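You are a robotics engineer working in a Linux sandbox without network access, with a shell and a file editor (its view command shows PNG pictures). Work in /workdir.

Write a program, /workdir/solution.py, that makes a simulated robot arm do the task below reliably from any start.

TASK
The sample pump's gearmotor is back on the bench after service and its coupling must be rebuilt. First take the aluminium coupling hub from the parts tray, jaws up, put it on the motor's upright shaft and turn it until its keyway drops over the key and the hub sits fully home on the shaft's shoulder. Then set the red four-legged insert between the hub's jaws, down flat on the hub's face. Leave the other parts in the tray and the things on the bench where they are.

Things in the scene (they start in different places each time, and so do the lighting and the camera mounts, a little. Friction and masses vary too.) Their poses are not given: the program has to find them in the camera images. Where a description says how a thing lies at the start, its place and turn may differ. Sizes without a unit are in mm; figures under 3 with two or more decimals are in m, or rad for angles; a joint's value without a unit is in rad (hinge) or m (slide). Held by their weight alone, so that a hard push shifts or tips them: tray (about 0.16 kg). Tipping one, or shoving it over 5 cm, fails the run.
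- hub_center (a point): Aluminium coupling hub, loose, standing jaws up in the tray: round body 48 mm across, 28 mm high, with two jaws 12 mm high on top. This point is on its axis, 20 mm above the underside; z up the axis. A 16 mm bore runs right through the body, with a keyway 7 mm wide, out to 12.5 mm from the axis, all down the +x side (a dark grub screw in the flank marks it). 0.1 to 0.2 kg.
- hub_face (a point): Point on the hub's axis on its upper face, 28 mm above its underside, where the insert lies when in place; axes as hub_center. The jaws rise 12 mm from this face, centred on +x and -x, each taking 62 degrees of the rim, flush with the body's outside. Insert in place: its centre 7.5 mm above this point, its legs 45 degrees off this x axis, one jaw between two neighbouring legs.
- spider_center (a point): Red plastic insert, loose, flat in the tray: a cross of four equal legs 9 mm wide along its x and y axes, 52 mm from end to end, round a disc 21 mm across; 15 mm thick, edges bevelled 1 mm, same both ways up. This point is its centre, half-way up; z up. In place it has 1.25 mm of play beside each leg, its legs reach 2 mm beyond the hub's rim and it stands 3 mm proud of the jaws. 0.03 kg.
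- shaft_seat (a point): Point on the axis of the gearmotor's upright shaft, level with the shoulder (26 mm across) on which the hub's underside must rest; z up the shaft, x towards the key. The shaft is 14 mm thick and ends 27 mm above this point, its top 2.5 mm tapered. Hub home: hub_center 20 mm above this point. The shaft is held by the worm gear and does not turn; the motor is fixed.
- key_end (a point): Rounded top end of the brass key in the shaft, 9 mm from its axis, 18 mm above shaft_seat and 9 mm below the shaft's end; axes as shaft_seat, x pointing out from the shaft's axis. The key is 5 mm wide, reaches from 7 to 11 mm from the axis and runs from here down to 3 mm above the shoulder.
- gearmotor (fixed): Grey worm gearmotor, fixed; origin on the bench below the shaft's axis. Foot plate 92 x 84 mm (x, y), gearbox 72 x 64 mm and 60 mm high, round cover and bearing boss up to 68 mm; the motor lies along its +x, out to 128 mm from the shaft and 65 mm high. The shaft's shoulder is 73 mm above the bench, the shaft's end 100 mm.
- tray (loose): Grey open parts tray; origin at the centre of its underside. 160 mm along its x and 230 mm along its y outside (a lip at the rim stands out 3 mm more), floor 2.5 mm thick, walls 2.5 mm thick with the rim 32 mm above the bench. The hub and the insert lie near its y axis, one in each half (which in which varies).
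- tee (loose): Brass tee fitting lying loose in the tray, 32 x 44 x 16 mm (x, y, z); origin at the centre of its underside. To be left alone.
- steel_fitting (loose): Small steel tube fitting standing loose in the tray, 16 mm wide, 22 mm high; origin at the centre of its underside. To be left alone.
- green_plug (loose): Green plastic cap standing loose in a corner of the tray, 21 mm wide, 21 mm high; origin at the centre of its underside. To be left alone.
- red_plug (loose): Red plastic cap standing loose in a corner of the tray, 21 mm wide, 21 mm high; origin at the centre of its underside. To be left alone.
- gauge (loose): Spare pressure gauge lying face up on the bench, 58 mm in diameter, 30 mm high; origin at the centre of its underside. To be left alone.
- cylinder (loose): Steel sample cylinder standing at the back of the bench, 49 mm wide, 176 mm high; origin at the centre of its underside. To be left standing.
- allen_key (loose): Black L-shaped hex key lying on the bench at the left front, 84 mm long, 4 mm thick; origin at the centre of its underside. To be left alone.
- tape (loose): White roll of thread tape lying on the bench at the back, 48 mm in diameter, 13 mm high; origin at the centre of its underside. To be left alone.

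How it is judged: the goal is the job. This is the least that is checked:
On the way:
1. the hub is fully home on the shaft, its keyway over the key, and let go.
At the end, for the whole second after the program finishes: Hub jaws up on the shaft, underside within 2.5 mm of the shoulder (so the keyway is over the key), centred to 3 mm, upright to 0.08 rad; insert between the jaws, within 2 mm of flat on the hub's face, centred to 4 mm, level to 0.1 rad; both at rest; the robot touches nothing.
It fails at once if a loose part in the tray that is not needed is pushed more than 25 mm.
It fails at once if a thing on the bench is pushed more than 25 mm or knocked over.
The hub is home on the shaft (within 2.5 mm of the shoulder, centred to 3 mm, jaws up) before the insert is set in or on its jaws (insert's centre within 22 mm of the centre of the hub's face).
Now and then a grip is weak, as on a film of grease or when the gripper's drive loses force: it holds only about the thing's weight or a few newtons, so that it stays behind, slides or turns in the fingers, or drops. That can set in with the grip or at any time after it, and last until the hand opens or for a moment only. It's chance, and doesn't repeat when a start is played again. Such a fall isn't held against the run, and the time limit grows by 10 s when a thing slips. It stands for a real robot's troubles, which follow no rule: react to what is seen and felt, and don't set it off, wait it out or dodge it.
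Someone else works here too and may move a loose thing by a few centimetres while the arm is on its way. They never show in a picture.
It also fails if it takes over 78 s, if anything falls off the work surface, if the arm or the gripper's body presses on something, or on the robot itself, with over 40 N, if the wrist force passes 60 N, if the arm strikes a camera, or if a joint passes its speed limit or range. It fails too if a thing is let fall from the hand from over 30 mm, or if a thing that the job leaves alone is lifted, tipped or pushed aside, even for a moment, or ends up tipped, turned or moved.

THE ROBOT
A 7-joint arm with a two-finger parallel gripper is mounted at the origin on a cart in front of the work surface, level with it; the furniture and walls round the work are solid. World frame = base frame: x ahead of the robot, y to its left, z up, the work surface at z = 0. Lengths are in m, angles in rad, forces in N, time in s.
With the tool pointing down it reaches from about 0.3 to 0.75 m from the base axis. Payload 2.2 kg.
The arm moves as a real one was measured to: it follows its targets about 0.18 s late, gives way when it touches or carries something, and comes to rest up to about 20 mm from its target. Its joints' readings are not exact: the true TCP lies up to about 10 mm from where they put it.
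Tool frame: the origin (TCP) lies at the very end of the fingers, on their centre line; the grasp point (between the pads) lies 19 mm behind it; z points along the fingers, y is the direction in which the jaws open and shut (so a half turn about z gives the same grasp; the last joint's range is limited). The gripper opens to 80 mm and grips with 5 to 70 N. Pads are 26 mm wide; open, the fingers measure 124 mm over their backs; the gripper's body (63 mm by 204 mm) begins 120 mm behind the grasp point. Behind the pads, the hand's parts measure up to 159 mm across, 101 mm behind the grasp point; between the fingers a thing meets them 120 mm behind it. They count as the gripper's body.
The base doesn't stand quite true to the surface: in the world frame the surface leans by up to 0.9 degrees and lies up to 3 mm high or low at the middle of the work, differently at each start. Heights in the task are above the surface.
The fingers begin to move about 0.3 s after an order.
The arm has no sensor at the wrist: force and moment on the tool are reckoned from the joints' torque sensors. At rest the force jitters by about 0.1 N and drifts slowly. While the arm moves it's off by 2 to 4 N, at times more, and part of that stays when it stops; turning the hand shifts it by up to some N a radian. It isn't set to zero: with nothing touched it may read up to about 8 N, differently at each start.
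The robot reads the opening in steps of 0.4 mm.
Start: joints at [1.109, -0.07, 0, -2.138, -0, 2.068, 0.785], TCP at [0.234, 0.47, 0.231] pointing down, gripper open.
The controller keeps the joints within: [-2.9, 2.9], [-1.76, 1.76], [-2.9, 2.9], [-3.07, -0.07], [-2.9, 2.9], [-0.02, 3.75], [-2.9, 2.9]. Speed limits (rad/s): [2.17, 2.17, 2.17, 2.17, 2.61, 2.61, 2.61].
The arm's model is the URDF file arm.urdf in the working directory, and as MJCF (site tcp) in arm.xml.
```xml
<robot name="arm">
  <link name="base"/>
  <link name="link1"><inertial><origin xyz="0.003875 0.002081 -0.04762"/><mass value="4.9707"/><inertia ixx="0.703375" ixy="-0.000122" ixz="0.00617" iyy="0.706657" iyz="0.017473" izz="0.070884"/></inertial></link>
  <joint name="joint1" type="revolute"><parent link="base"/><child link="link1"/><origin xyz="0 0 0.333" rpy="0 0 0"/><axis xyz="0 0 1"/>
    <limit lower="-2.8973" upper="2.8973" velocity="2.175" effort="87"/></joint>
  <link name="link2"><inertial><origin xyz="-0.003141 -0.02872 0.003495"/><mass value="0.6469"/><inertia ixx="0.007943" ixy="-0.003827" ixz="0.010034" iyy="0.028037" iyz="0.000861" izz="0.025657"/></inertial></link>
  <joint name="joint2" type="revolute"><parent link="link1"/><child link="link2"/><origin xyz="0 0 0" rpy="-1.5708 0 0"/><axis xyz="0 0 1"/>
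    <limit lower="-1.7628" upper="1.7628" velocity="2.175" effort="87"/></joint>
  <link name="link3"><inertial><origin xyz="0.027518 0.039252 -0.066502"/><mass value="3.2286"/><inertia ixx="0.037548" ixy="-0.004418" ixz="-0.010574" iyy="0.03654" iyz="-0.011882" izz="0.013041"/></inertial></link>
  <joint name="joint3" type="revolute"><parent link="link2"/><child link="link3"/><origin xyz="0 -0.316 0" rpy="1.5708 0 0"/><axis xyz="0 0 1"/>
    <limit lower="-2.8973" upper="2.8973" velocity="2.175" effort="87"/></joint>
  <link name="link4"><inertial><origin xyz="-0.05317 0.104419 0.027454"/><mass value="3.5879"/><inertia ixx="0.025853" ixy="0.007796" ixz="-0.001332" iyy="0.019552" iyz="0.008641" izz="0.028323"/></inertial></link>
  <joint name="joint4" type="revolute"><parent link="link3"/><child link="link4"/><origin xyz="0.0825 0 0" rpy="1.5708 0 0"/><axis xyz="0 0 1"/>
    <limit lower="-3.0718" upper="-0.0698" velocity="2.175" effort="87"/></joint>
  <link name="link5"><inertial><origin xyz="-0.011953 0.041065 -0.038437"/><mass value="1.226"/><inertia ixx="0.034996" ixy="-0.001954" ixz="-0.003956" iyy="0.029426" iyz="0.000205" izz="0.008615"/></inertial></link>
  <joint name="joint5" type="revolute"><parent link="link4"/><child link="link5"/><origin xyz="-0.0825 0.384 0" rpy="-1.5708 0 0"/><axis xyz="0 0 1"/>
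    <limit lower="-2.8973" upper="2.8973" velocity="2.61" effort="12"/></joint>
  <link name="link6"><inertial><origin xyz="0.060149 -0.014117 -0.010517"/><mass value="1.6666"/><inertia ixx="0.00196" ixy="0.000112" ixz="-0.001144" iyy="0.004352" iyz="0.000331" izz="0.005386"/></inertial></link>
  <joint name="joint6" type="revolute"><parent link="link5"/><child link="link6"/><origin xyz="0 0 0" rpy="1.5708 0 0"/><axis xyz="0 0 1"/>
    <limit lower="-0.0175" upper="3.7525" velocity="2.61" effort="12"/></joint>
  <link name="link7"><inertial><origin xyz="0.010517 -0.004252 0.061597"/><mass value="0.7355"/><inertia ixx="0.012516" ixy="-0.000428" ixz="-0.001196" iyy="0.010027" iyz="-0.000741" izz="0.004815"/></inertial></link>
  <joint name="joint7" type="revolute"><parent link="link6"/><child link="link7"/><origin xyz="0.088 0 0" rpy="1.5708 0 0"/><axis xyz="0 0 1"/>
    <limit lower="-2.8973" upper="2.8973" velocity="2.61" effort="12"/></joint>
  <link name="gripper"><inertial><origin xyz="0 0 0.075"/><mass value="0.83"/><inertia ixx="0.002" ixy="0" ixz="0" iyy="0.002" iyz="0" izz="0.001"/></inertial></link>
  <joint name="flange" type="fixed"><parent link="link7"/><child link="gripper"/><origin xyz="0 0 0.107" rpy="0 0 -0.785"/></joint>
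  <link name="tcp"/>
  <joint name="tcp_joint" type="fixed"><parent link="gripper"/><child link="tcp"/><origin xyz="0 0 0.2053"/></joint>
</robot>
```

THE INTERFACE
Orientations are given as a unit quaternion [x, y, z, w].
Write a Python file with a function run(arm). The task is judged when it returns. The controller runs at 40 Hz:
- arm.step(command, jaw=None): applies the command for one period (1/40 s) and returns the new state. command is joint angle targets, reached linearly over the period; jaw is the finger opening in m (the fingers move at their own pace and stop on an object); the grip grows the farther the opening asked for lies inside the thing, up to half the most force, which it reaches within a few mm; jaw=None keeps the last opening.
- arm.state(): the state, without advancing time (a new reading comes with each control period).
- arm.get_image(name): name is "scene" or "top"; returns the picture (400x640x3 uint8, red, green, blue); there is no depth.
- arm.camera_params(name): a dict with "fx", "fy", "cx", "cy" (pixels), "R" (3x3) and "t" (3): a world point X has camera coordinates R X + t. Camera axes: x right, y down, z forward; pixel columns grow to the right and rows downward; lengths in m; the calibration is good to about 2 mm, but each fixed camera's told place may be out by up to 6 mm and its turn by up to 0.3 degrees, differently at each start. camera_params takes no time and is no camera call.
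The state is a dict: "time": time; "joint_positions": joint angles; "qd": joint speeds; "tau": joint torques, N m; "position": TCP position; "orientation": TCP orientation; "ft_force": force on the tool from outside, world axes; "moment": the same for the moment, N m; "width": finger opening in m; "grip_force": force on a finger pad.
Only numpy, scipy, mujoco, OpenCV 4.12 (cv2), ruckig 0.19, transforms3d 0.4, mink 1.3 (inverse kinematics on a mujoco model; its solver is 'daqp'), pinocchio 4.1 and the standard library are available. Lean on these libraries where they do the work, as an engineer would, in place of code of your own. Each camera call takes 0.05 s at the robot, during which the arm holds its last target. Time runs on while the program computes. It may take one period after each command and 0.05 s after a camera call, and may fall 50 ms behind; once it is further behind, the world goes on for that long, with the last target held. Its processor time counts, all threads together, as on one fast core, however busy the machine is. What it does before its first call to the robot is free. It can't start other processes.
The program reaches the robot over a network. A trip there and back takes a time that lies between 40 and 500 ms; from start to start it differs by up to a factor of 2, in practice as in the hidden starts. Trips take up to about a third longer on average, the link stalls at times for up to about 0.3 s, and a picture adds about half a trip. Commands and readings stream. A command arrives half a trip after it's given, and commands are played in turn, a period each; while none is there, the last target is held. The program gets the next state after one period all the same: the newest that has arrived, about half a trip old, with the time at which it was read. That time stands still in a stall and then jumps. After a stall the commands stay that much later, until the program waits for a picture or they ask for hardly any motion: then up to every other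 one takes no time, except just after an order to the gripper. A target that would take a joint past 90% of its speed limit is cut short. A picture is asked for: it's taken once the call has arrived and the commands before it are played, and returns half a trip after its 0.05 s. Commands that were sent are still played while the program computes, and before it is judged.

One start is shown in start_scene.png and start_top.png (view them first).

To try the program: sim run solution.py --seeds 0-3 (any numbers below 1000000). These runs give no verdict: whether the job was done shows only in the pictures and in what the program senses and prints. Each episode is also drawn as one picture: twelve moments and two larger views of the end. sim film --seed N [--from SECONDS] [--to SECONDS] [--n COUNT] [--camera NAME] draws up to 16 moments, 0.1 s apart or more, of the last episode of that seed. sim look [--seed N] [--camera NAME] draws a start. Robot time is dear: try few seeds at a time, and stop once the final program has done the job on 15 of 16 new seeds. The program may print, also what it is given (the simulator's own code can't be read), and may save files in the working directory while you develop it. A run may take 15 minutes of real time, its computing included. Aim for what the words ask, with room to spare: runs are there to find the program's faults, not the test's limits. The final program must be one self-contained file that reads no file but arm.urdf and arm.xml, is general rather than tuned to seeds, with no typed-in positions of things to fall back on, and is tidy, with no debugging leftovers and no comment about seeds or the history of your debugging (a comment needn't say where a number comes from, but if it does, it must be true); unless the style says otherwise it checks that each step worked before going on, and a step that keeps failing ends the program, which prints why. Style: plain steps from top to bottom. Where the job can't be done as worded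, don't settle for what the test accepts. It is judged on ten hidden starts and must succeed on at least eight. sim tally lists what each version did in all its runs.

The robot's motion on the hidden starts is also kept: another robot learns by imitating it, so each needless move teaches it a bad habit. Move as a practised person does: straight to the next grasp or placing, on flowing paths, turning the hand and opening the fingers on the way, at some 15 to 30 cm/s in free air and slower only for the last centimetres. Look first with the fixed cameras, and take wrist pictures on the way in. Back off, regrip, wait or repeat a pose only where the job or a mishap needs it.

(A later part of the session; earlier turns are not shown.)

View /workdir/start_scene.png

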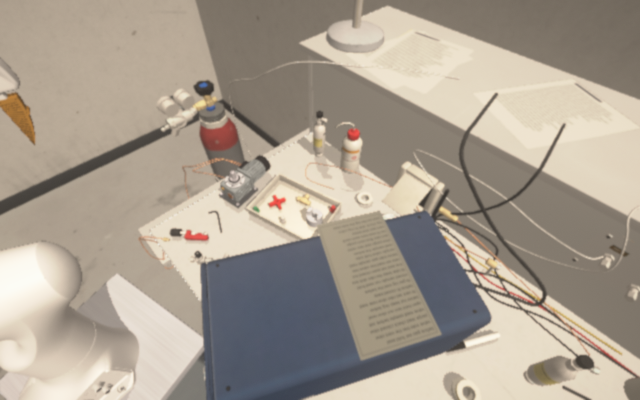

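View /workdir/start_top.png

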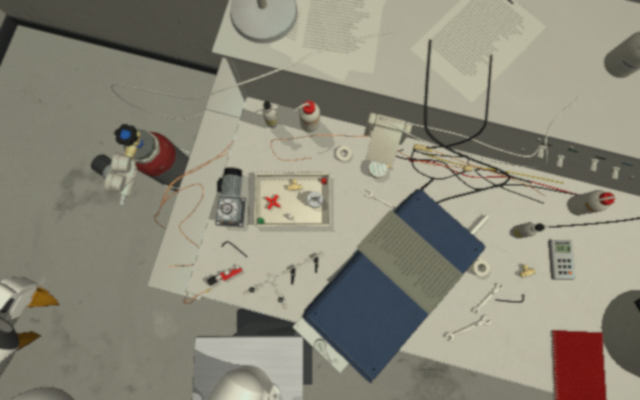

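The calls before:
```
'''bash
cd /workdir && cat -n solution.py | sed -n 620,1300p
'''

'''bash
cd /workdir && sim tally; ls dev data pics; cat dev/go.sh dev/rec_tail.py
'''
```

```text
   620	
   621	
   622	def peak(score, xy):
   623	    i = np.unravel_index(score.argmax(), score.shape)
   624	    return xy[i], score[i]
   625	
   626	
   627	def distance(xy, place):
   628	    return np.linalg.norm(xy - place[:2], axis=-1)
   629	
   630	
   631	def window(place, radius):
   632	    """A square of the plan grid round a place."""
   633	    return place[:2] + np.stack(kernel(1000 * radius), -1) / 1000
   634	
   635	
   636	def tint(plan, channel, full):
   637	    """How purely each cell has the channel's colour, from 0 to 1."""
   638	    excess = plan[..., channel] - np.delete(plan, channel, -1).max(-1)
   639	    return np.clip(excess / (plan.sum(-1) + 10) / full, 0, 1)
   640	
   641	
   642	def roundness(plan, radii):
   643	    """How well edges of any colour and strength run round each cell at the radii (mm), up to 1."""
   644	    log = np.log(plan + 15)
   645	    log = cv2.GaussianBlur(np.float32(log @ np.c_[np.ones(3) / 3, [3, 0, -3], [-1.5, 3, -1.5]]), (0, 0), .8)
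   646	    edges = (cv2.Sobel(log, -1, 0, 1) + 1j * cv2.Sobel(log, -1, 1, 0)) ** 2 / 64
   647	    edges = edges.sum(-1) / (abs(edges).sum(-1) + 1e-4)
   648	    x, y = kernel(max(radii) + 6)
   649	    ring = sum(np.exp(-((np.hypot(x, y) - radius) / 3) ** 2) for radius in radii)
   650	    ring = ring / ring.sum() * np.exp(2j * np.arctan2(y, x))
   651	    return correlate(edges.real, ring.real) + correlate(edges.imag, ring.imag)
   652	
   653	
   654	def likeness(grey, shape, mask):
   655	    """The normalised correlation of a plan with a shape, inside a mask."""
   656	    shape = (shape - shape[mask].mean()) * mask
   657	    spread = correlate(grey ** 2, mask) - correlate(grey, mask) ** 2 / mask.sum()
   658	    return correlate(grey, shape / np.linalg.norm(shape)) / np.sqrt(np.maximum(spread, 0) + .01 * mask.sum())
   659	
   660	
   661	def find_shaft(top, scene):
   662	    """The pixels at which the two cameras see the centre of the shaft's seal, and the yaws of motor and key."""
   663	    radius = np.hypot(*kernel(34))
   664	    rings = np.interp(radius, [11, 14, 17, 20, 28, 32], [.4, 0, 0, 1, 1, .2])
   665	    grey = np.log(top.plan(REACH, SEAL - .002).mean(-1) + 15)
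   666	    cover = cv2.dilate(likeness(grey, rings, radius < 34), np.ones((3, 3)))[::2, ::2]
   667	    cells, found = np.stack(kernel(140), -1)[::2, ::2], []
   668	    for yaw in np.radians(np.arange(0, 360, 12)):
   669	        x, y = np.moveaxis(cells @ turn(yaw)[:2, :2], -1, 0)
   670	        r, body = np.hypot(x, y), ((abs(x) < 42) & (abs(y) < 38)) | ((x > 0) & (x < 128) & (abs(y) < 27))
   671	        dark = body * np.select([r < 18, r < 30, x > 106], [.6, 0, 2.5], 1)
   672	        found.append((*peak(cover + likeness(grey[::2, ::2], -dark, (x > -60) & (abs(y) < 52)), REACH[::2, ::2]), yaw))
   673	    rough, _, yaw = max(found, key=lambda f: f[1])
   674	
   675	    pixels, keys, brass = [], np.radians(np.arange(0, 360, 5)), 0
   676	    sun = None
   677	    for camera, reach in (top, .02), (scene, .04):
   678	        xy = window(rough, reach + .036)
   679	        grey = np.log(camera.plan(xy, SEAL - .002).mean(-1) + 15)
   680	        rough, _ = peak(likeness(grey, rings, radius < 34) * (distance(xy, rough) < reach), xy)
   681	        x = np.r_[rough, SEAL, yaw, 0, 0]
   682	        for rounds in 2, 3:
   683	            patch = Patch(camera, around(x[:3], .032, -.006, -.004))
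   684	            if sun is None:
   685	                sun = best_of(patch, draw_shaft, [np.r_[x[:4], s] for s in SUNS])[4:]
   686	            x, _ = refine([patch], draw_shaft, np.r_[x[:4], sun], [.0007, .0007, 0, .05, .05, .05], rounds)
   687	            sun = x[4:]
   688	        if patch.paints['seal'].mean() > patch.paints['cover'].mean():
   689	            raise Failed(f'the gearmotor is not to be seen in the {camera.name} picture')
   690	        pixels.append(camera.project(x[:3]))
   691	
   692	        patch = Patch(camera, around(x[:3], .014, .008, .022), YELLOW)
   693	        for_key = []
   694	        for key in keys:
   695	            left = (patch.misfit(draw_key(patch, np.r_[x[:3], key])) ** 2).sum()
   696	            for_key.append(np.log(left) if patch.paints['key'] > patch.paints['ground'] else np.nan)
   697	        brass = brass + np.nan_to_num(np.nanmax(for_key) - np.array(for_key))
   698	    return pixels, yaw, keys[brass.argmax()]
   699	
   700	
   701	def find_insert(top, xy, floor):
   702	    """Place and yaw of the insert lying at height floor somewhere on the grid xy, or None."""
   703	    red = tint(top.plan(xy, floor + .012), 0, .25)
   704	    cells, found = np.stack(kernel(32), -1), []
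   705	    for yaw in np.radians(np.arange(0, 90, 10)):
   706	        x, y = abs(np.moveaxis(cells @ turn(yaw)[:2, :2], -1, 0))
   707	        shape = cv2.GaussianBlur(np.float32((np.minimum(x, y) < 4.5) & (np.maximum(x, y) < 26)), (0, 0), 1.2)
   708	        shape -= shape.mean()
   709	        found.append((*peak(correlate(red, shape / (shape ** 2).sum()), xy), yaw))
   710	    rough, score, yaw = max(found, key=lambda f: f[1])
   711	    if score < .62:
   712	        return None
   713	    x = np.r_[rough, floor, yaw]
   714	    return refine([Patch(top, around(x[:3], .033, 0, .015), RED)], draw_insert, x, [.0007, .0007, 0, .04], 4)[0]
   715	
   716	
   717	def measure_hub(top, rough, floor):
   718	    """Place and yaw of the hub that stands near rough at height floor."""
   719	    def patch_at(x):
   720	        return Patch(top, around(x[:3], .031, .012, .03))
   721	
   722	    x = np.r_[rough[:2], floor, 0, 0, 0]
   723	    patch = patch_at(x)
   724	    fits = []
   725	    for start in x, best_of(patch, draw_hub, [x + np.r_[d, 0, 0, 0, 0] for d in np.r_[arc(.004, n=6), arc(.008, n=12)]]):
   726	        lit = best_of(patch, draw_hub, [np.r_[start[:4], sun] for sun in SUNS])
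   727	        fits.append(refine([patch], draw_hub, lit, [.0007, .0007, 0, 0, .05, .05], 2))
   728	    x = min(fits, key=lambda fit: fit[1])[0]
   729	    patch = patch_at(x)
   730	    x = best_of(patch, draw_hub, [np.r_[x[:3], yaw, x[4:]] for yaw in np.radians(np.arange(0, 360, 20))])
   731	    x = best_of(patch, draw_hub, [x, *(np.r_[x[:4], sun] for sun in SUNS)])
   732	    steps = [.0007, .0007, 0, .06, .05, .05]
   733	    x, _ = refine([patch], draw_hub, x, steps, 2)
   734	    both = [refine([patch], draw_hub, x + [0, 0, 0, half, 0, 0], steps, 2) for half in (0, np.pi)]
   735	    return min(both, key=lambda fit: fit[1])[0]
   736	
   737	
   738	def hub_scores(top, xy, floor):
   739	    return roundness(top.plan(xy, floor + HUB_FACE), (8, 24.5))
   740	
   741	
   742	def cap_scores(top, xy, floor):
   743	    """How much each cell looks like the green cap, and like the red one."""
   744	    plan, r = top.plan(xy, floor + .016), np.hypot(*kernel(22))
   745	    spot = (r < 10.5) / (r < 10.5).sum() - 3 * (abs(r - 18) < 4) / (abs(r - 18) < 4).sum()
   746	    return correlate(tint(plan, 1, .15), spot), correlate(tint(plan, 0, .25), spot)
   747	
   748	
   749	def rectangle(half):
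   750	    return np.clip(arc(2 * max(half), n=480), -half, half)
   751	
   752	
   753	def find_tray(top, near, floor):
   754	    """The tray, placed by the caps that stand in two opposite corners."""
   755	    xy = window(near, .22)
   756	    greens, reds = cap_scores(top, xy, floor) * (distance(xy, near) < .2)
   757	    green, green_score = peak(greens, xy)
   758	    red, red_score = peak(reds * (abs(distance(xy, green) - .23) < .04), xy)
   759	    if min(green_score, red_score) < .2:
   760	        raise Failed('the tray is not to be seen')
   761	    centre, diagonal = (green + red) / 2, np.arctan2(*(red - green)[::-1])
   762	    grey = np.log(top.plan(xy, floor - TRAY_FLOOR + TRAY_RIM).mean(-1) + 15)
   763	    lines = cv2.dilate(np.minimum(abs(cv2.Laplacian(cv2.GaussianBlur(grey, (0, 0), 1), -1)), .01), np.ones((3, 3)))
   764	
   765	    def rim_score(axes):
   766	        return sample(lines, ((centre + rectangle(TRAY_HALF) @ axes.T - xy[0, 0]) / GRID)[None, :, ::-1]).sum()
   767	
   768	    return Tray(centre, max((turn(diagonal + sign * np.radians(57))[:2, :2] for sign in (1, -1)), key=rim_score),
   769	                (green, red))
   770	
   771	
   772	def inside(tray, xy, margin):
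   773	    return (abs((xy - tray.centre) @ tray.axes) < TRAY_HALF - margin).all(-1)
   774	
   775	
   776	def tray_obstacles(top, tray, floor, parts):
   777	    """Points (x, y, height above the bench) on the tray's walls and on the things to be left in it."""
   778	    xy = window(tray.centre, .14)
   779	    plan, free = top.plan(xy, floor + .014), inside(tray, xy, .008)
   780	    for place, radius in [(cap, .02) for cap in tray.caps] + [(part, .03) for part in parts]:
   781	        free &= distance(xy, place) > radius
   782	    yellow = (plan[..., :2].min(-1) - plan[..., 2]) / (plan.sum(-1) + 10)
   783	    yellow = np.where(free, yellow - np.median(yellow[free]), 0)
   784	    tee, _ = peak(cv2.GaussianBlur(yellow, (0, 0), 3), xy)
   785	    brass = (yellow > .4 * yellow[distance(xy, tee) < .01].max()) & (distance(xy, tee) < .035)
   786	    fitting, _ = peak(roundness(plan, (7.5,)) * free * (distance(xy, tee) > .035), xy)
   787	    walls = np.vstack([rectangle(TRAY_HALF), rectangle(TRAY_HALF + .0055)])
   788	    return np.vstack([at(tray.centre + walls @ tray.axes.T, TRAY_RIM), at(xy[brass], .019),
   789	                      at(fitting + arc(.009), .025), *(at(cap + arc(.011), .024) for cap in tray.caps)])
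   790	
   791	
   792	def motor_obstacles(shaft, yaw):
   793	    outline = np.vstack([rectangle(np.array([.04, .036])), rectangle(np.array([.05, .032])) + [.08, 0]])
   794	    return at(shaft[:2] + outline @ turn(yaw)[:2, :2].T, .065)
   795	
   796	
   797	def seal_contrast(scene, seal):
   798	    """How much darker than its surroundings the seal under the shoulder looks; a hub that is home hides it."""
   799	    towards = np.degrees(np.arctan2(*(scene.origin - seal)[1::-1]))
   800	    rim = scene.project(seal + at(arc(.015, towards - 45, towards + 45, 9, True), 0))
   801	    upwards = scene.project(seal + .001 * UP) - scene.project(seal)
   802	    grey = sample(scene.image, rim[:, None] + np.outer(np.arange(-3.5, 3.6, .5), upwards / np.hypot(*upwards))).mean(-1)
   803	    return np.median((1 - grey[:, 4:-4] / np.minimum(grey[:, :-8], grey[:, 8:])).max(1))
   804	
   805	
   806	# ---------------------------------------------------------------------------------------- the job
   807	
   808	TRIES = 4
   809	
   810	# pixel: where the top camera saw the centre of the part's upper face; stand: its underside above the bench
   811	Sighting = namedtuple('Sighting', 'pixel yaw stand')
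   812	# offset: the centre of the part's underside in the tool frame; pose: the hand's when it closed
   813	Grip = namedtuple('Grip', 'offset pose')
   814	
   815	
   816	def clearance(obstacles, place, yaw, part):
   817	    """The room behind the fingers when their pads touch a part whose underside is at place."""
   818	    obstacles = obstacles[obstacles[:, 2] > place[2] + part.tips - .005]
   819	    x, y = abs((obstacles[:, :2] - place[:2]) @ turn(yaw)[:2, :2]).T
   820	    thick = np.interp(1000 * (obstacles[:, 2] - place[2] - part.tips), FINGER_BACK, FINGER_THICK) / 1000
   821	    beside, behind = x - .013, y - part.width / 2 - thick - .001
   822	    return np.maximum(2 * beside, behind).min(initial=.05)
   823	
   824	
   825	def viewing_yaw(yaw, place):
   826	    """The yaw nearest the given one at which both cameras see between the fingers."""
   827	    low, high = yaw_range(place)
   828	    options = [np.clip(yaw, max(best - .35, low), min(best + .35, high))
   829	               for best in np.radians([-110, 70]) if low < best + .35]
   830	    return min(options, key=lambda option: abs(option - yaw))
   831	
   832	
   833	def awkwardness(yaw, place, previous):
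   834	    """A price on the turning that a yaw of the hand at a place calls for."""
   835	    view = viewing_yaw(yaw, place)
   836	    return .3 * abs(view - previous) + abs(view - yaw)
   837	
   838	
   839	def holding(place, yaw, offset):
   840	    """The hand's pose that puts the point at offset in the tool frame at place."""
   841	    return np.r_[place - hand_axes(yaw) @ offset, yaw, 0]
   842	
   843	
   844	def raised(pose, height):
   845	    return pose + [0, 0, height, 0, 0]
   846	
   847	
   848	class Job:
   849	    def __init__(self, arm):
   850	        self.hand = Hand(arm)
   851	        self.top, self.scene = self.cameras = Camera(arm, 'top', 1.), Camera(arm, 'scene', .8)
   852	        self.start = self.hand.pose
   853	        self.bench = 0.  # its height under the tray, as the arm reads it
   854	        self.seen = {}
   855	        self.grip = self.jaws_yaw = None
   856	
   857	    # What is where, in the arm's own readings
   858	
   859	    def on_shaft(self, height):
   860	        """The point on the shaft's axis at a height above the bench."""
   861	        return self.seal + (height - SEAL) * UP
   862	
   863	    def place_of(self, part):
   864	        pixel, _, stand = self.seen[part]
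   865	        return self.top.point(pixel, self.bench + stand + part.height) - part.height * UP
   866	
   867	    def note(self, part, x):
   868	        self.seen[part] = Sighting(self.top.project(x[:3] + part.height * UP), x[3], x[2] - self.bench)
   869	
   870	    def survey(self):
   871	        """Find everything while the arm is still out of the way."""
   872	        for camera in self.cameras:
   873	            camera.snap(self.hand)
   874	        self.top.align(self.hand, 0)
   875	        self.top.doubt += np.eye(2)
   876	        self.seal_pixels, self.motor_yaw, self.key_yaw = find_shaft(*self.cameras)
   877	        self.seal = self.top.point(self.seal_pixels[0], SEAL)
   878	        self.first_picture = self.top.image
   879	        self.find_parts(HUB, INSERT)
   880	        print('survey', self.seal, np.degrees(self.key_yaw), np.degrees(self.seen[HUB].yaw), self.place_of(HUB), self.place_of(INSERT))
   881	
   882	    def find_parts(self, *parts):
   883	        """Find the tray and the parts in the latest top picture; one that fell may lie outside the tray."""
   884	        top, floor = self.top, self.bench + TRAY_FLOOR
   885	        insert = find_insert(top, REACH, floor)
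   886	        if insert is None:
   887	            raise Failed('the insert is not to be seen lying flat')
   888	        self.tray = tray = find_tray(top, self.tray.centre if self.seen else insert, floor)
   889	        if not inside(tray, insert[:2], 0):
   890	            on_hub = distance(insert[:2], top.point(self.seal_pixels[0], floor)) < .04
   891	            insert = find_insert(top, REACH, self.on_shaft(SHOULDER + JAW_TOP)[2] if on_hub else self.bench)
   892	        self.note(INSERT, insert)
   893	
   894	        if HUB in parts:
   895	            xy = window(tray.centre, .15)
< truncated lines 277-318 >
...1:
   938	            caps = [cap_scores(self.top, window(cap, .04), self.bench + TRAY_FLOOR)[i][15:-15, 15:-15].max()
   939	                    for i, cap in enumerate(self.tray.caps)]
   940	            if max(caps) < .2:
   941	                return False
   942	        self.note(INSERT, insert)
   943	        return True
   944	
   945	    # Moves
   946	
   947	    def viewpoint(self, place, yaw):
   948	        """The pose at place that leans the wrist out of the top camera's line of sight."""
   949	        sight = place - self.top.origin
   950	        return np.r_[place, viewing_yaw(yaw, place), np.clip(.36 + sight[1] / sight[2], 0, .3)]
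   951	
   952	    def travel(self, goal):
   953	        """Go to a pose in one flowing move: up out of the things, over the motor, down."""
   954	        hand, shaft = self.hand, self.on_shaft(SHAFT_END)
   955	        safe, legs = shaft[2] + .045, []
   956	        if hand.pose[2] < safe - .02:
   957	            if goal[2] < safe - .02 and distance(goal[:2], hand.pose) < .07:
   958	                safe = goal[2]
   959	            legs.append((np.r_[hand.pose[:2], safe - .015, hand.pose[3:]], .24, 0))
   960	        over = np.r_[goal[:2], max(goal[2], safe if goal[2] < safe - .02 else 0), goal[3:]]
   961	        legs.append((over, .28, .55 if hand.part else .42))
   962	        legs.append((goal, .17, np.interp(distance(goal[:2], shaft), [.1, .18], [.4, .75])))
   963	        if not hand.follow(hand.path(*legs), hand.slipping):
   964	            raise Mishap(f'the grip on the {hand.part.name} gave way')
   965	
   966	    def approach(self, goal, height, speed):
   967	        """The poses from a viewpoint to goal, the last height of them straight down."""
   968	        return self.hand.path((raised(goal, height), .2, 0), (goal, speed, .36))
   969	
   970	    def choose_grasp(self, part):
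   971	        """The hand's yaw for taking a part, and the opening that shares out the room round the fingers."""
   972	        place, own_yaw = self.place_of(part), self.seen[part].yaw
   973	        obstacles = self.top.point(self.obstacle_pixels, self.bench + self.obstacle_heights)
   974	        low, high = yaw_range(place)
   975	        if part is HUB:
   976	            insert = self.place_of(INSERT)
   977	            obstacles = np.vstack([obstacles, insert + at(arc(.026), INSERT.height)])
   978	            yaws = np.arange(low, high, .05)
   979	        else:
   980	            yaws = [yaw for yaw in own_yaw + np.arange(-4, 5) * np.pi / 2 if low < yaw < high]
   981	        options = []
   982	        for yaw in yaws:
   983	            room = clearance(obstacles, place, yaw, part)
   984	            price = 300 * max(.018 - room, 0) + awkwardness(yaw, place, self.hand.pose[3])
   985	            options.append((price + (self.yaw_over_key(yaw)[0] if part is HUB else 0), yaw, room))
   986	        _, yaw, room = min(options)
   987	        print('room', room, np.degrees(yaw))
   988	        if room < -.003:
   989	            raise Failed(f'there is no room for the fingers round the {part.name}')
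   990	        return yaw, part.width + np.clip(room, .007, .02)
   991	
   992	    def yaw_over_key(self, grasp_yaw):
   993	        """The price and the yaw of the hand that puts the keyway over the key, with room left to turn on."""
   994	        low, high = yaw_range(self.seal)
   995	        yaws = grasp_yaw + wrap(self.key_yaw - self.seen[HUB].yaw) + np.array([-2, 0, 2]) * np.pi
   996	        return min((awkwardness(yaw, self.seal, grasp_yaw) + 10 * max(low + .4 - yaw, yaw + .4 - high, 0)
   997	                    + max(.7 - abs(yaw - (low + high) / 2), 0), np.clip(yaw, low, high)) for yaw in yaws)
   998	
   999	    def pick(self, part):
  1000	        hand = self.hand
  1001	        yaw, hand.jaw = self.choose_grasp(part)
  1002	        place = self.place_of(part)
  1003	        height = .072 + np.clip(.13 - distance(place[:2], self.seal), 0, .03)
  1004	        self.travel(self.viewpoint(place + [0, .02, height], yaw))
  1005	        self.look()
  1006	        if part is HUB:
  1007	            self.bench = (self.seal[2] - SEAL) / 2
  1008	            if self.confirmed is not HUB and not self.hub_is_there():
  1009	                raise Lost('the hub is not where it was')
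  1010	        elif self.follow_insert():
  1011	            yaw, hand.jaw = self.choose_grasp(part)
  1012	        else:
  1013	            raise Lost('the insert is not where it was')
  1014	
  1015	        place = self.place_of(part)
  1016	        goal = np.r_[place + part.tips * UP, yaw, 0]
  1017	        poses = self.approach(goal, .04, .1)
  1018	        if hand.descend(poses[:-5], 6):
  1019	            hand.jaw = part.width - .012
  1020	            hand.descend(poses[-5:], 4)
  1021	        elif hand.place[2] > goal[2] + .009:
  1022	            raise Lost(f'the fingers met something on their way to the {part.name}')
  1023	        hand.close_on(part)
  1024	        self.grip = Grip(hand.axes.T @ (place - hand.place) * [1, 0, 1], np.r_[hand.place, hand.yaw, 0])
  1025	        print('grip', part.name, self.grip.offset, hand.place[2], self.bench)
  1026	
  1027	    def recover(self, part, mishap):
  1028	        """Put the part back if it is still in the hand, and find it again."""
  1029	        hand = self.hand
  1030	        print(f'Trying again: {mishap}.')
  1031	        if hand.part is not None:
  1032	            hand.relax()
  1033	            hand.follow([hand.pose] * 6)
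  1034	            above = np.r_[self.grip.pose[:2], hand.pose[2], self.grip.pose[3:]]
  1035	            rise = .05 if distance(hand.place[:2], self.seal) < .02 else 0
  1036	            if hand.has(part) and hand.follow(
  1037	                    hand.path((raised(hand.pose, rise), .15, 0), (raised(above, rise), .2, .2)), lambda: not hand.has(part)):
  1038	                hand.descend(hand.path((self.grip.pose, .1, 0)), 5)
  1039	        elif self.grip is None and not isinstance(mishap, Lost):
  1040	            pass
  1041	        if hand.jaw < part.width:
  1042	            hand.start_opening(part.width + .012)
  1043	            if hand.has(part) or hand.pose[2] < self.bench + .05:
  1044	                hand.finish_opening()
  1045	        if part is HUB or isinstance(mishap, Lost):
  1046	            before = self.place_of(part)
  1047	            self.travel(np.r_[(self.start[:3] + self.seal) / 2 + .04 * UP, viewing_yaw(hand.pose[3], self.seal), 0])
  1048	            self.top.snap(hand)
  1049	            self.find_parts(*{part, INSERT})
  1050	            if distance(self.place_of(part)[:2], before) < .01:
  1051	                self.confirmed = part
  1052	
  1053	    def repeat(self, part, attempt):
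  1054	        for tries_left in reversed(range(TRIES)):
  1055	            try:
  1056	                return attempt()
  1057	            except Mishap as mishap:
  1058	                if not tries_left:
  1059	                    raise Failed(f'{mishap}, for the last of {TRIES} tries') from None
  1060	                self.recover(part, mishap)
  1061	
  1062	    # The hub
  1063	
  1064	    def fit_hub(self):
  1065	        hand = self.hand
  1066	        self.pick(HUB)
  1067	        offset, taken = self.grip
  1068	        _, yaw = self.yaw_over_key(taken[3])
  1069	        self.travel(self.viewpoint(self.on_shaft(SHAFT_END) + [0, -.01, HUB.tips + .028], yaw))
  1070	        self.look()
  1071	        goal = holding(self.on_shaft(SHAFT_END + .006), yaw, offset)
  1072	        home = holding(self.on_shaft(SHOULDER), yaw, offset)[2]
  1073	        if not hand.follow(self.approach(goal, .01, .05)[:-3], hand.slipping):
  1074	            raise Mishap('the grip on the hub gave way')
  1075	        undisturbed = self.turn_hub_home(home)
  1076	        print('home', hand.place[2] - home, hand.place - goal[:3], undisturbed, np.degrees(hand.yaw - yaw))
  1077	        self.jaws_yaw = self.seen[HUB].yaw + hand.yaw - taken[3] if undisturbed else self.key_yaw
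  1078	        if undisturbed:
  1079	            self.bench -= hand.place[2] - home
  1080	
  1081	        for _ in range(TRIES):
  1082	            hand.start_opening(.068)
  1083	            for camera in self.cameras:
  1084	                camera.snap(hand)
  1085	            contrast = seal_contrast(self.scene, self.seal)
  1086	            print('seal contrast', contrast)
  1087	            hand.finish_opening()
  1088	            if contrast < .07:
  1089	                return
  1090	            print('Trying again: the hub is not down on the shoulder.')
  1091	            place = self.on_shaft(SHOULDER + .026)
  1092	            hand.follow(hand.path((np.r_[place, hand.pose[3:]], .1, 0)))
  1093	            hand.close_on(HUB)
  1094	            self.turn_hub_home(place[2] - .018)
  1095	            self.jaws_yaw = self.key_yaw
  1096	        raise Failed('the hub will not stay down on the shoulder')
  1097	
  1098	    def turn_hub_home(self, home):
  1099	        """Let the hub down the shaft, turning it until it drops over the key; True if it kept its place in the hand."""
  1100	        hand, stretch, lowest = self.hand, .015, home - .011
  1101	        hand.sink(stretch, lowest)
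  1102	        print('sunk', hand.place[2] - home)
  1103	        if hand.place[2] > home + .023:  # on the shaft's end
  1104	            t = np.arange(0, 4, DT)
  1105	            spiral = .002 * t[:, None] * np.c_[np.cos(5 * t), np.sin(5 * t), np.zeros((len(t), 3))]
  1106	            if hand.feel(hand.pose + spiral, .012):
  1107	                hand.sink(stretch, lowest)
  1108	            else:
  1109	                hand.follow(hand.path((np.r_[self.seal[:2] - (hand.axes @ self.grip.offset)[:2], hand.pose[2:]], .03, 0)))
  1110	            print('spiral', hand.place[2] - home)
  1111	
  1112	        # Turn about the expected yaw, then about the opposite one, then through whatever is left.
  1113	        low, high = yaw_range(self.seal)
  1114	        yaw = hand.pose[3]
  1115	        side = np.sign((low + high) / 2 - yaw)
  1116	        sweeps = [(-.4, .5), (.4, .5), (np.pi - .4, 1.1), (np.pi + .4, .5), (2 * np.pi, .8), (-np.pi, 1.)]
  1117	        outcome = None
  1118	        for angle, spin in sweeps:
  1119	            if hand.place[2] < home + .009 or outcome == 'caught':
  1120	                break
  1121	            poses = hand.path((np.r_[hand.pose[:3], np.clip(yaw + side * angle, low, high), 0], .05, 0), spin=spin)
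  1122	            outcome = hand.feel(poses, stretch)
  1123	            if outcome:
  1124	                hand.sink(stretch, lowest)
  1125	            print('swept', outcome, hand.place[2] - home, np.degrees(hand.yaw - yaw))
  1126	        if hand.place[2] > home + .009 and not outcome:
  1127	            raise Mishap('the hub does not drop over the key')
  1128	        return not hand.slipping() and hand.place[2] > lowest + .002
  1129	
  1130	    # The insert
  1131	
  1132	    def fit_insert(self):
  1133	        hand = self.hand
  1134	        self.pick(INSERT)
  1135	        low, high = yaw_range(self.seal)
  1136	        yaws = [yaw for yaw in self.jaws_yaw + np.pi / 4 + np.arange(-9, 9) * np.pi / 2 if low + .8 < yaw < high - .8]
  1137	        yaw = min(yaws, key=lambda option: awkwardness(option, self.seal, hand.pose[3]))
  1138	        self.travel(self.viewpoint(self.on_shaft(SHOULDER + JAW_TOP) + [0, -.01, INSERT.tips + .028], yaw))
  1139	        self.look()
  1140	        offset = self.measure_held_insert()
  1141	        goal = holding(self.on_shaft(SHOULDER + JAW_TOP + .004), yaw, offset)
  1142	        home = holding(self.on_shaft(SHOULDER + HUB_FACE), yaw, offset)[2]
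  1143	        if not hand.follow(self.approach(goal, .01, .05), hand.slipping):
  1144	            raise Mishap('the grip on the insert gave way')
  1145	
  1146	        stretch, lowest = .012, home - .005
  1147	        hand.sink(stretch, lowest)
  1148	        print('sunk', hand.place[2] - home, hand.place - goal[:3])
  1149	        t = np.arange(0, 11, DT)
  1150	        radius = np.interp(t, [0, 1.5, 5, 6], [0, .002, .0045, .002])
  1151	        swing = np.interp(t, [0, 2, 5, 8], [.08, .14, .25, .8]) * np.sin(np.interp(t, [0, 5, 11], [0, 15, 22]))
  1152	        search = goal + np.c_[radius * np.cos(4.7 * t), radius * np.sin(4.7 * t), 0 * t, swing, 0 * t]
  1153	        for _ in range(2):
  1154	            if hand.place[2] < home + .005 or not hand.feel(search, .01):
  1155	                break
  1156	            hand.sink(stretch, lowest)
  1157	            print('felt', hand.place[2] - home, hand.place - goal[:3], np.degrees(hand.yaw - yaw))
  1158	        if hand.place[2] > home + .005:
  1159	            raise Mishap('the insert does not go in between the jaws')
  1160	
  1161	        yaw = hand.yaw
  1162	        hand.start_opening(.07)
  1163	        hand.finish_opening()
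  1164	        hand.follow(hand.path((raised(hand.pose, .055), .2, 0)))
  1165	        hand.settle()
  1166	        self.scene.snap(hand)
  1167	        if not self.insert_is_home(yaw):
  1168	            raise Lost('the insert is not lying between the jaws')
  1169	
  1170	    def measure_held_insert(self):
  1171	        """Where the insert sits in the hand, from both pictures."""
  1172	        hand, axes = self.hand, self.hand.axes @ np.diag([1, -1, -1])
  1173	        x = np.r_[hand.place + hand.axes @ self.grip.offset, 0]
  1174	        patches = [Patch(camera, x[:3] + around(np.zeros(3), .031, 0, .015) @ axes.T, RED) for camera in self.cameras]
  1175	        x, _ = refine(patches, lambda patch, y: draw_insert(patch, y, axes, hand), x, [.0007, .0007, .0007, .04], 4)
  1176	        offset = hand.axes.T @ (x[:3] - hand.place)
  1177	        print('held', self.grip.offset, offset, np.degrees(x[3]), [p.paints['face'] - p.paints['ground'] for p in patches])
  1178	        return offset
  1179	
  1180	    def insert_is_home(self, yaw):
  1181	        seat = self.on_shaft(SHOULDER + HUB_FACE)
  1182	        patch = Patch(self.scene, around(seat, .032, .005, .027), RED)
  1183	        x = best_of(patch, draw_insert, [np.r_[seat + dz * UP, yaw] for dz in (0, .006, .012)])
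  1184	        x, _ = refine([patch], draw_insert, x, [.0007, .0007, 0, .04], 3)
  1185	        miss = self.scene.point(self.scene.project(x[:3]), seat[2]) - seat
  1186	        print('final', miss, np.degrees(x[3] - yaw), patch.paints['face'] - patch.paints['ground'])
  1187	        return patch.paints['face'] - patch.paints['ground'] > 15 and np.linalg.norm(miss) < .007
  1188	
  1189	
  1190	def run(arm):
  1191	    job = Job(arm)
  1192	    try:
  1193	        job.survey()
  1194	        job.repeat(HUB, job.fit_hub)
  1195	        job.follow_insert()
  1196	        job.repeat(INSERT, job.fit_insert)
  1197	        print('The hub is home on the shaft and the insert lies between its jaws.')
  1198	    except Failed as reason:
  1199	        print(f'Stopped: {reason}.')
```

```text
version 1, dev/grab.py: 4 runs, on seeds 0-3; peak wrist force 0 N, highest fall 0 mm, largest shift of a thing to be left alone 0 mm
version 2, dev/e1.py: 1 runs, on seeds 0; peak wrist force 2 N, highest fall 0 mm, largest shift of a thing to be left alone 0 mm
version 3, dev/e2.py: 1 runs, on seeds 0; peak wrist force 10 N, highest fall 0 mm, largest shift of a thing to be left alone 0 mm
version 4, dev/rec.py: 3 runs, on seeds 0-2; peak wrist force 14 N, highest fall 0 mm, largest shift of a thing to be left alone 1 mm
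version 5, dev/rec.py: 4 runs, on seeds 3-6; peak wrist force 14 N, highest fall 44 mm, largest shift of a thing to be left alone 4 mm
The program as it stands hasn't run.
data:
e1.pkl
e2.pkl
g0.pkl
g1.pkl
g2.pkl
g3.pkl
looks.pkl
r_0062_0.pkl
r_0e09_0.pkl
r_691e_0.pkl
r_dc74_0.pkl
r_f69d_0.pkl
r_f71b_0.pkl
r_fbf0_0.pkl

dev:
base.py
c1.py
c2.py
ctl.py
e1.py
e2.py
f1.py
f2.py
f3.py
f4.py
fake.py
go.sh
grab.py
h0.py
id1.py
id2.py
p1.py
p2.py
p3.py
p4.py
p5.py
p6.py
pics.py
rec.py
rec_tail.py
reg.py
rs.py
show.py
t1.py
v.py

pics:
film_13_3.png
film_13_4.png
film_13_5.png
film_13_6.png
film_5_0.png
film_6_0.png
film_9_0.png
film_9_1.png
film_9_2.png
look_1.png
look_2.png
part_0_1.png
part_1_1.png
part_2_1.png
cd /workdir; cat solution.py dev/rec_tail.py > dev/rec.py; sim run dev/rec.py --seeds $1

_run=run
def run(arm):
    import pickle,hashlib,builtins
    np.set_printoptions(precision=4,suppress=True,linewidth=170)
    class Rec:
        log=[];pics=[]
        def state(s): return arm.state()
        def camera_params(s,n): return arm.camera_params(n)
        def step(s,q,jaw=None):
            st=arm.step(q,jaw);h=HANDS[-1];s.log.append(dict(st,qc=np.array(q),pose=h.pose.copy(),jaw=jaw,qr=h.past[1-DELAY]));return st
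        def get_image(s,n):
            im=arm.get_image(n);s.pics.append(dict(name=n,im=im,st=arm.state(),k=len(s.log)));return im
    HANDS=[];init=Hand.__init__
    def spy(s,a): HANDS.append(s);init(s,a)
    Hand.__init__=spy
    r=Rec();globals()['print']=lambda *a:builtins.print('%.1f'%arm.state()['time'],*a)
    try: _run(r)
    finally:
        cam={n:arm.camera_params(n) for n in('top','scene')};tag=hashlib.md5(np.array(cam['top']['t']).tobytes()).hexdigest()[:4]
        import os
        i=0
        while os.path.exists(f'/workdir/data/r_{tag}_{i}.pkl'): i+=1
        pickle.dump(dict(log=r.log,pics=r.pics,cam=cam),open(f'/workdir/data/r_{tag}_{i}.pkl','wb'));builtins.print('saved',f'r_{tag}_{i}')
```

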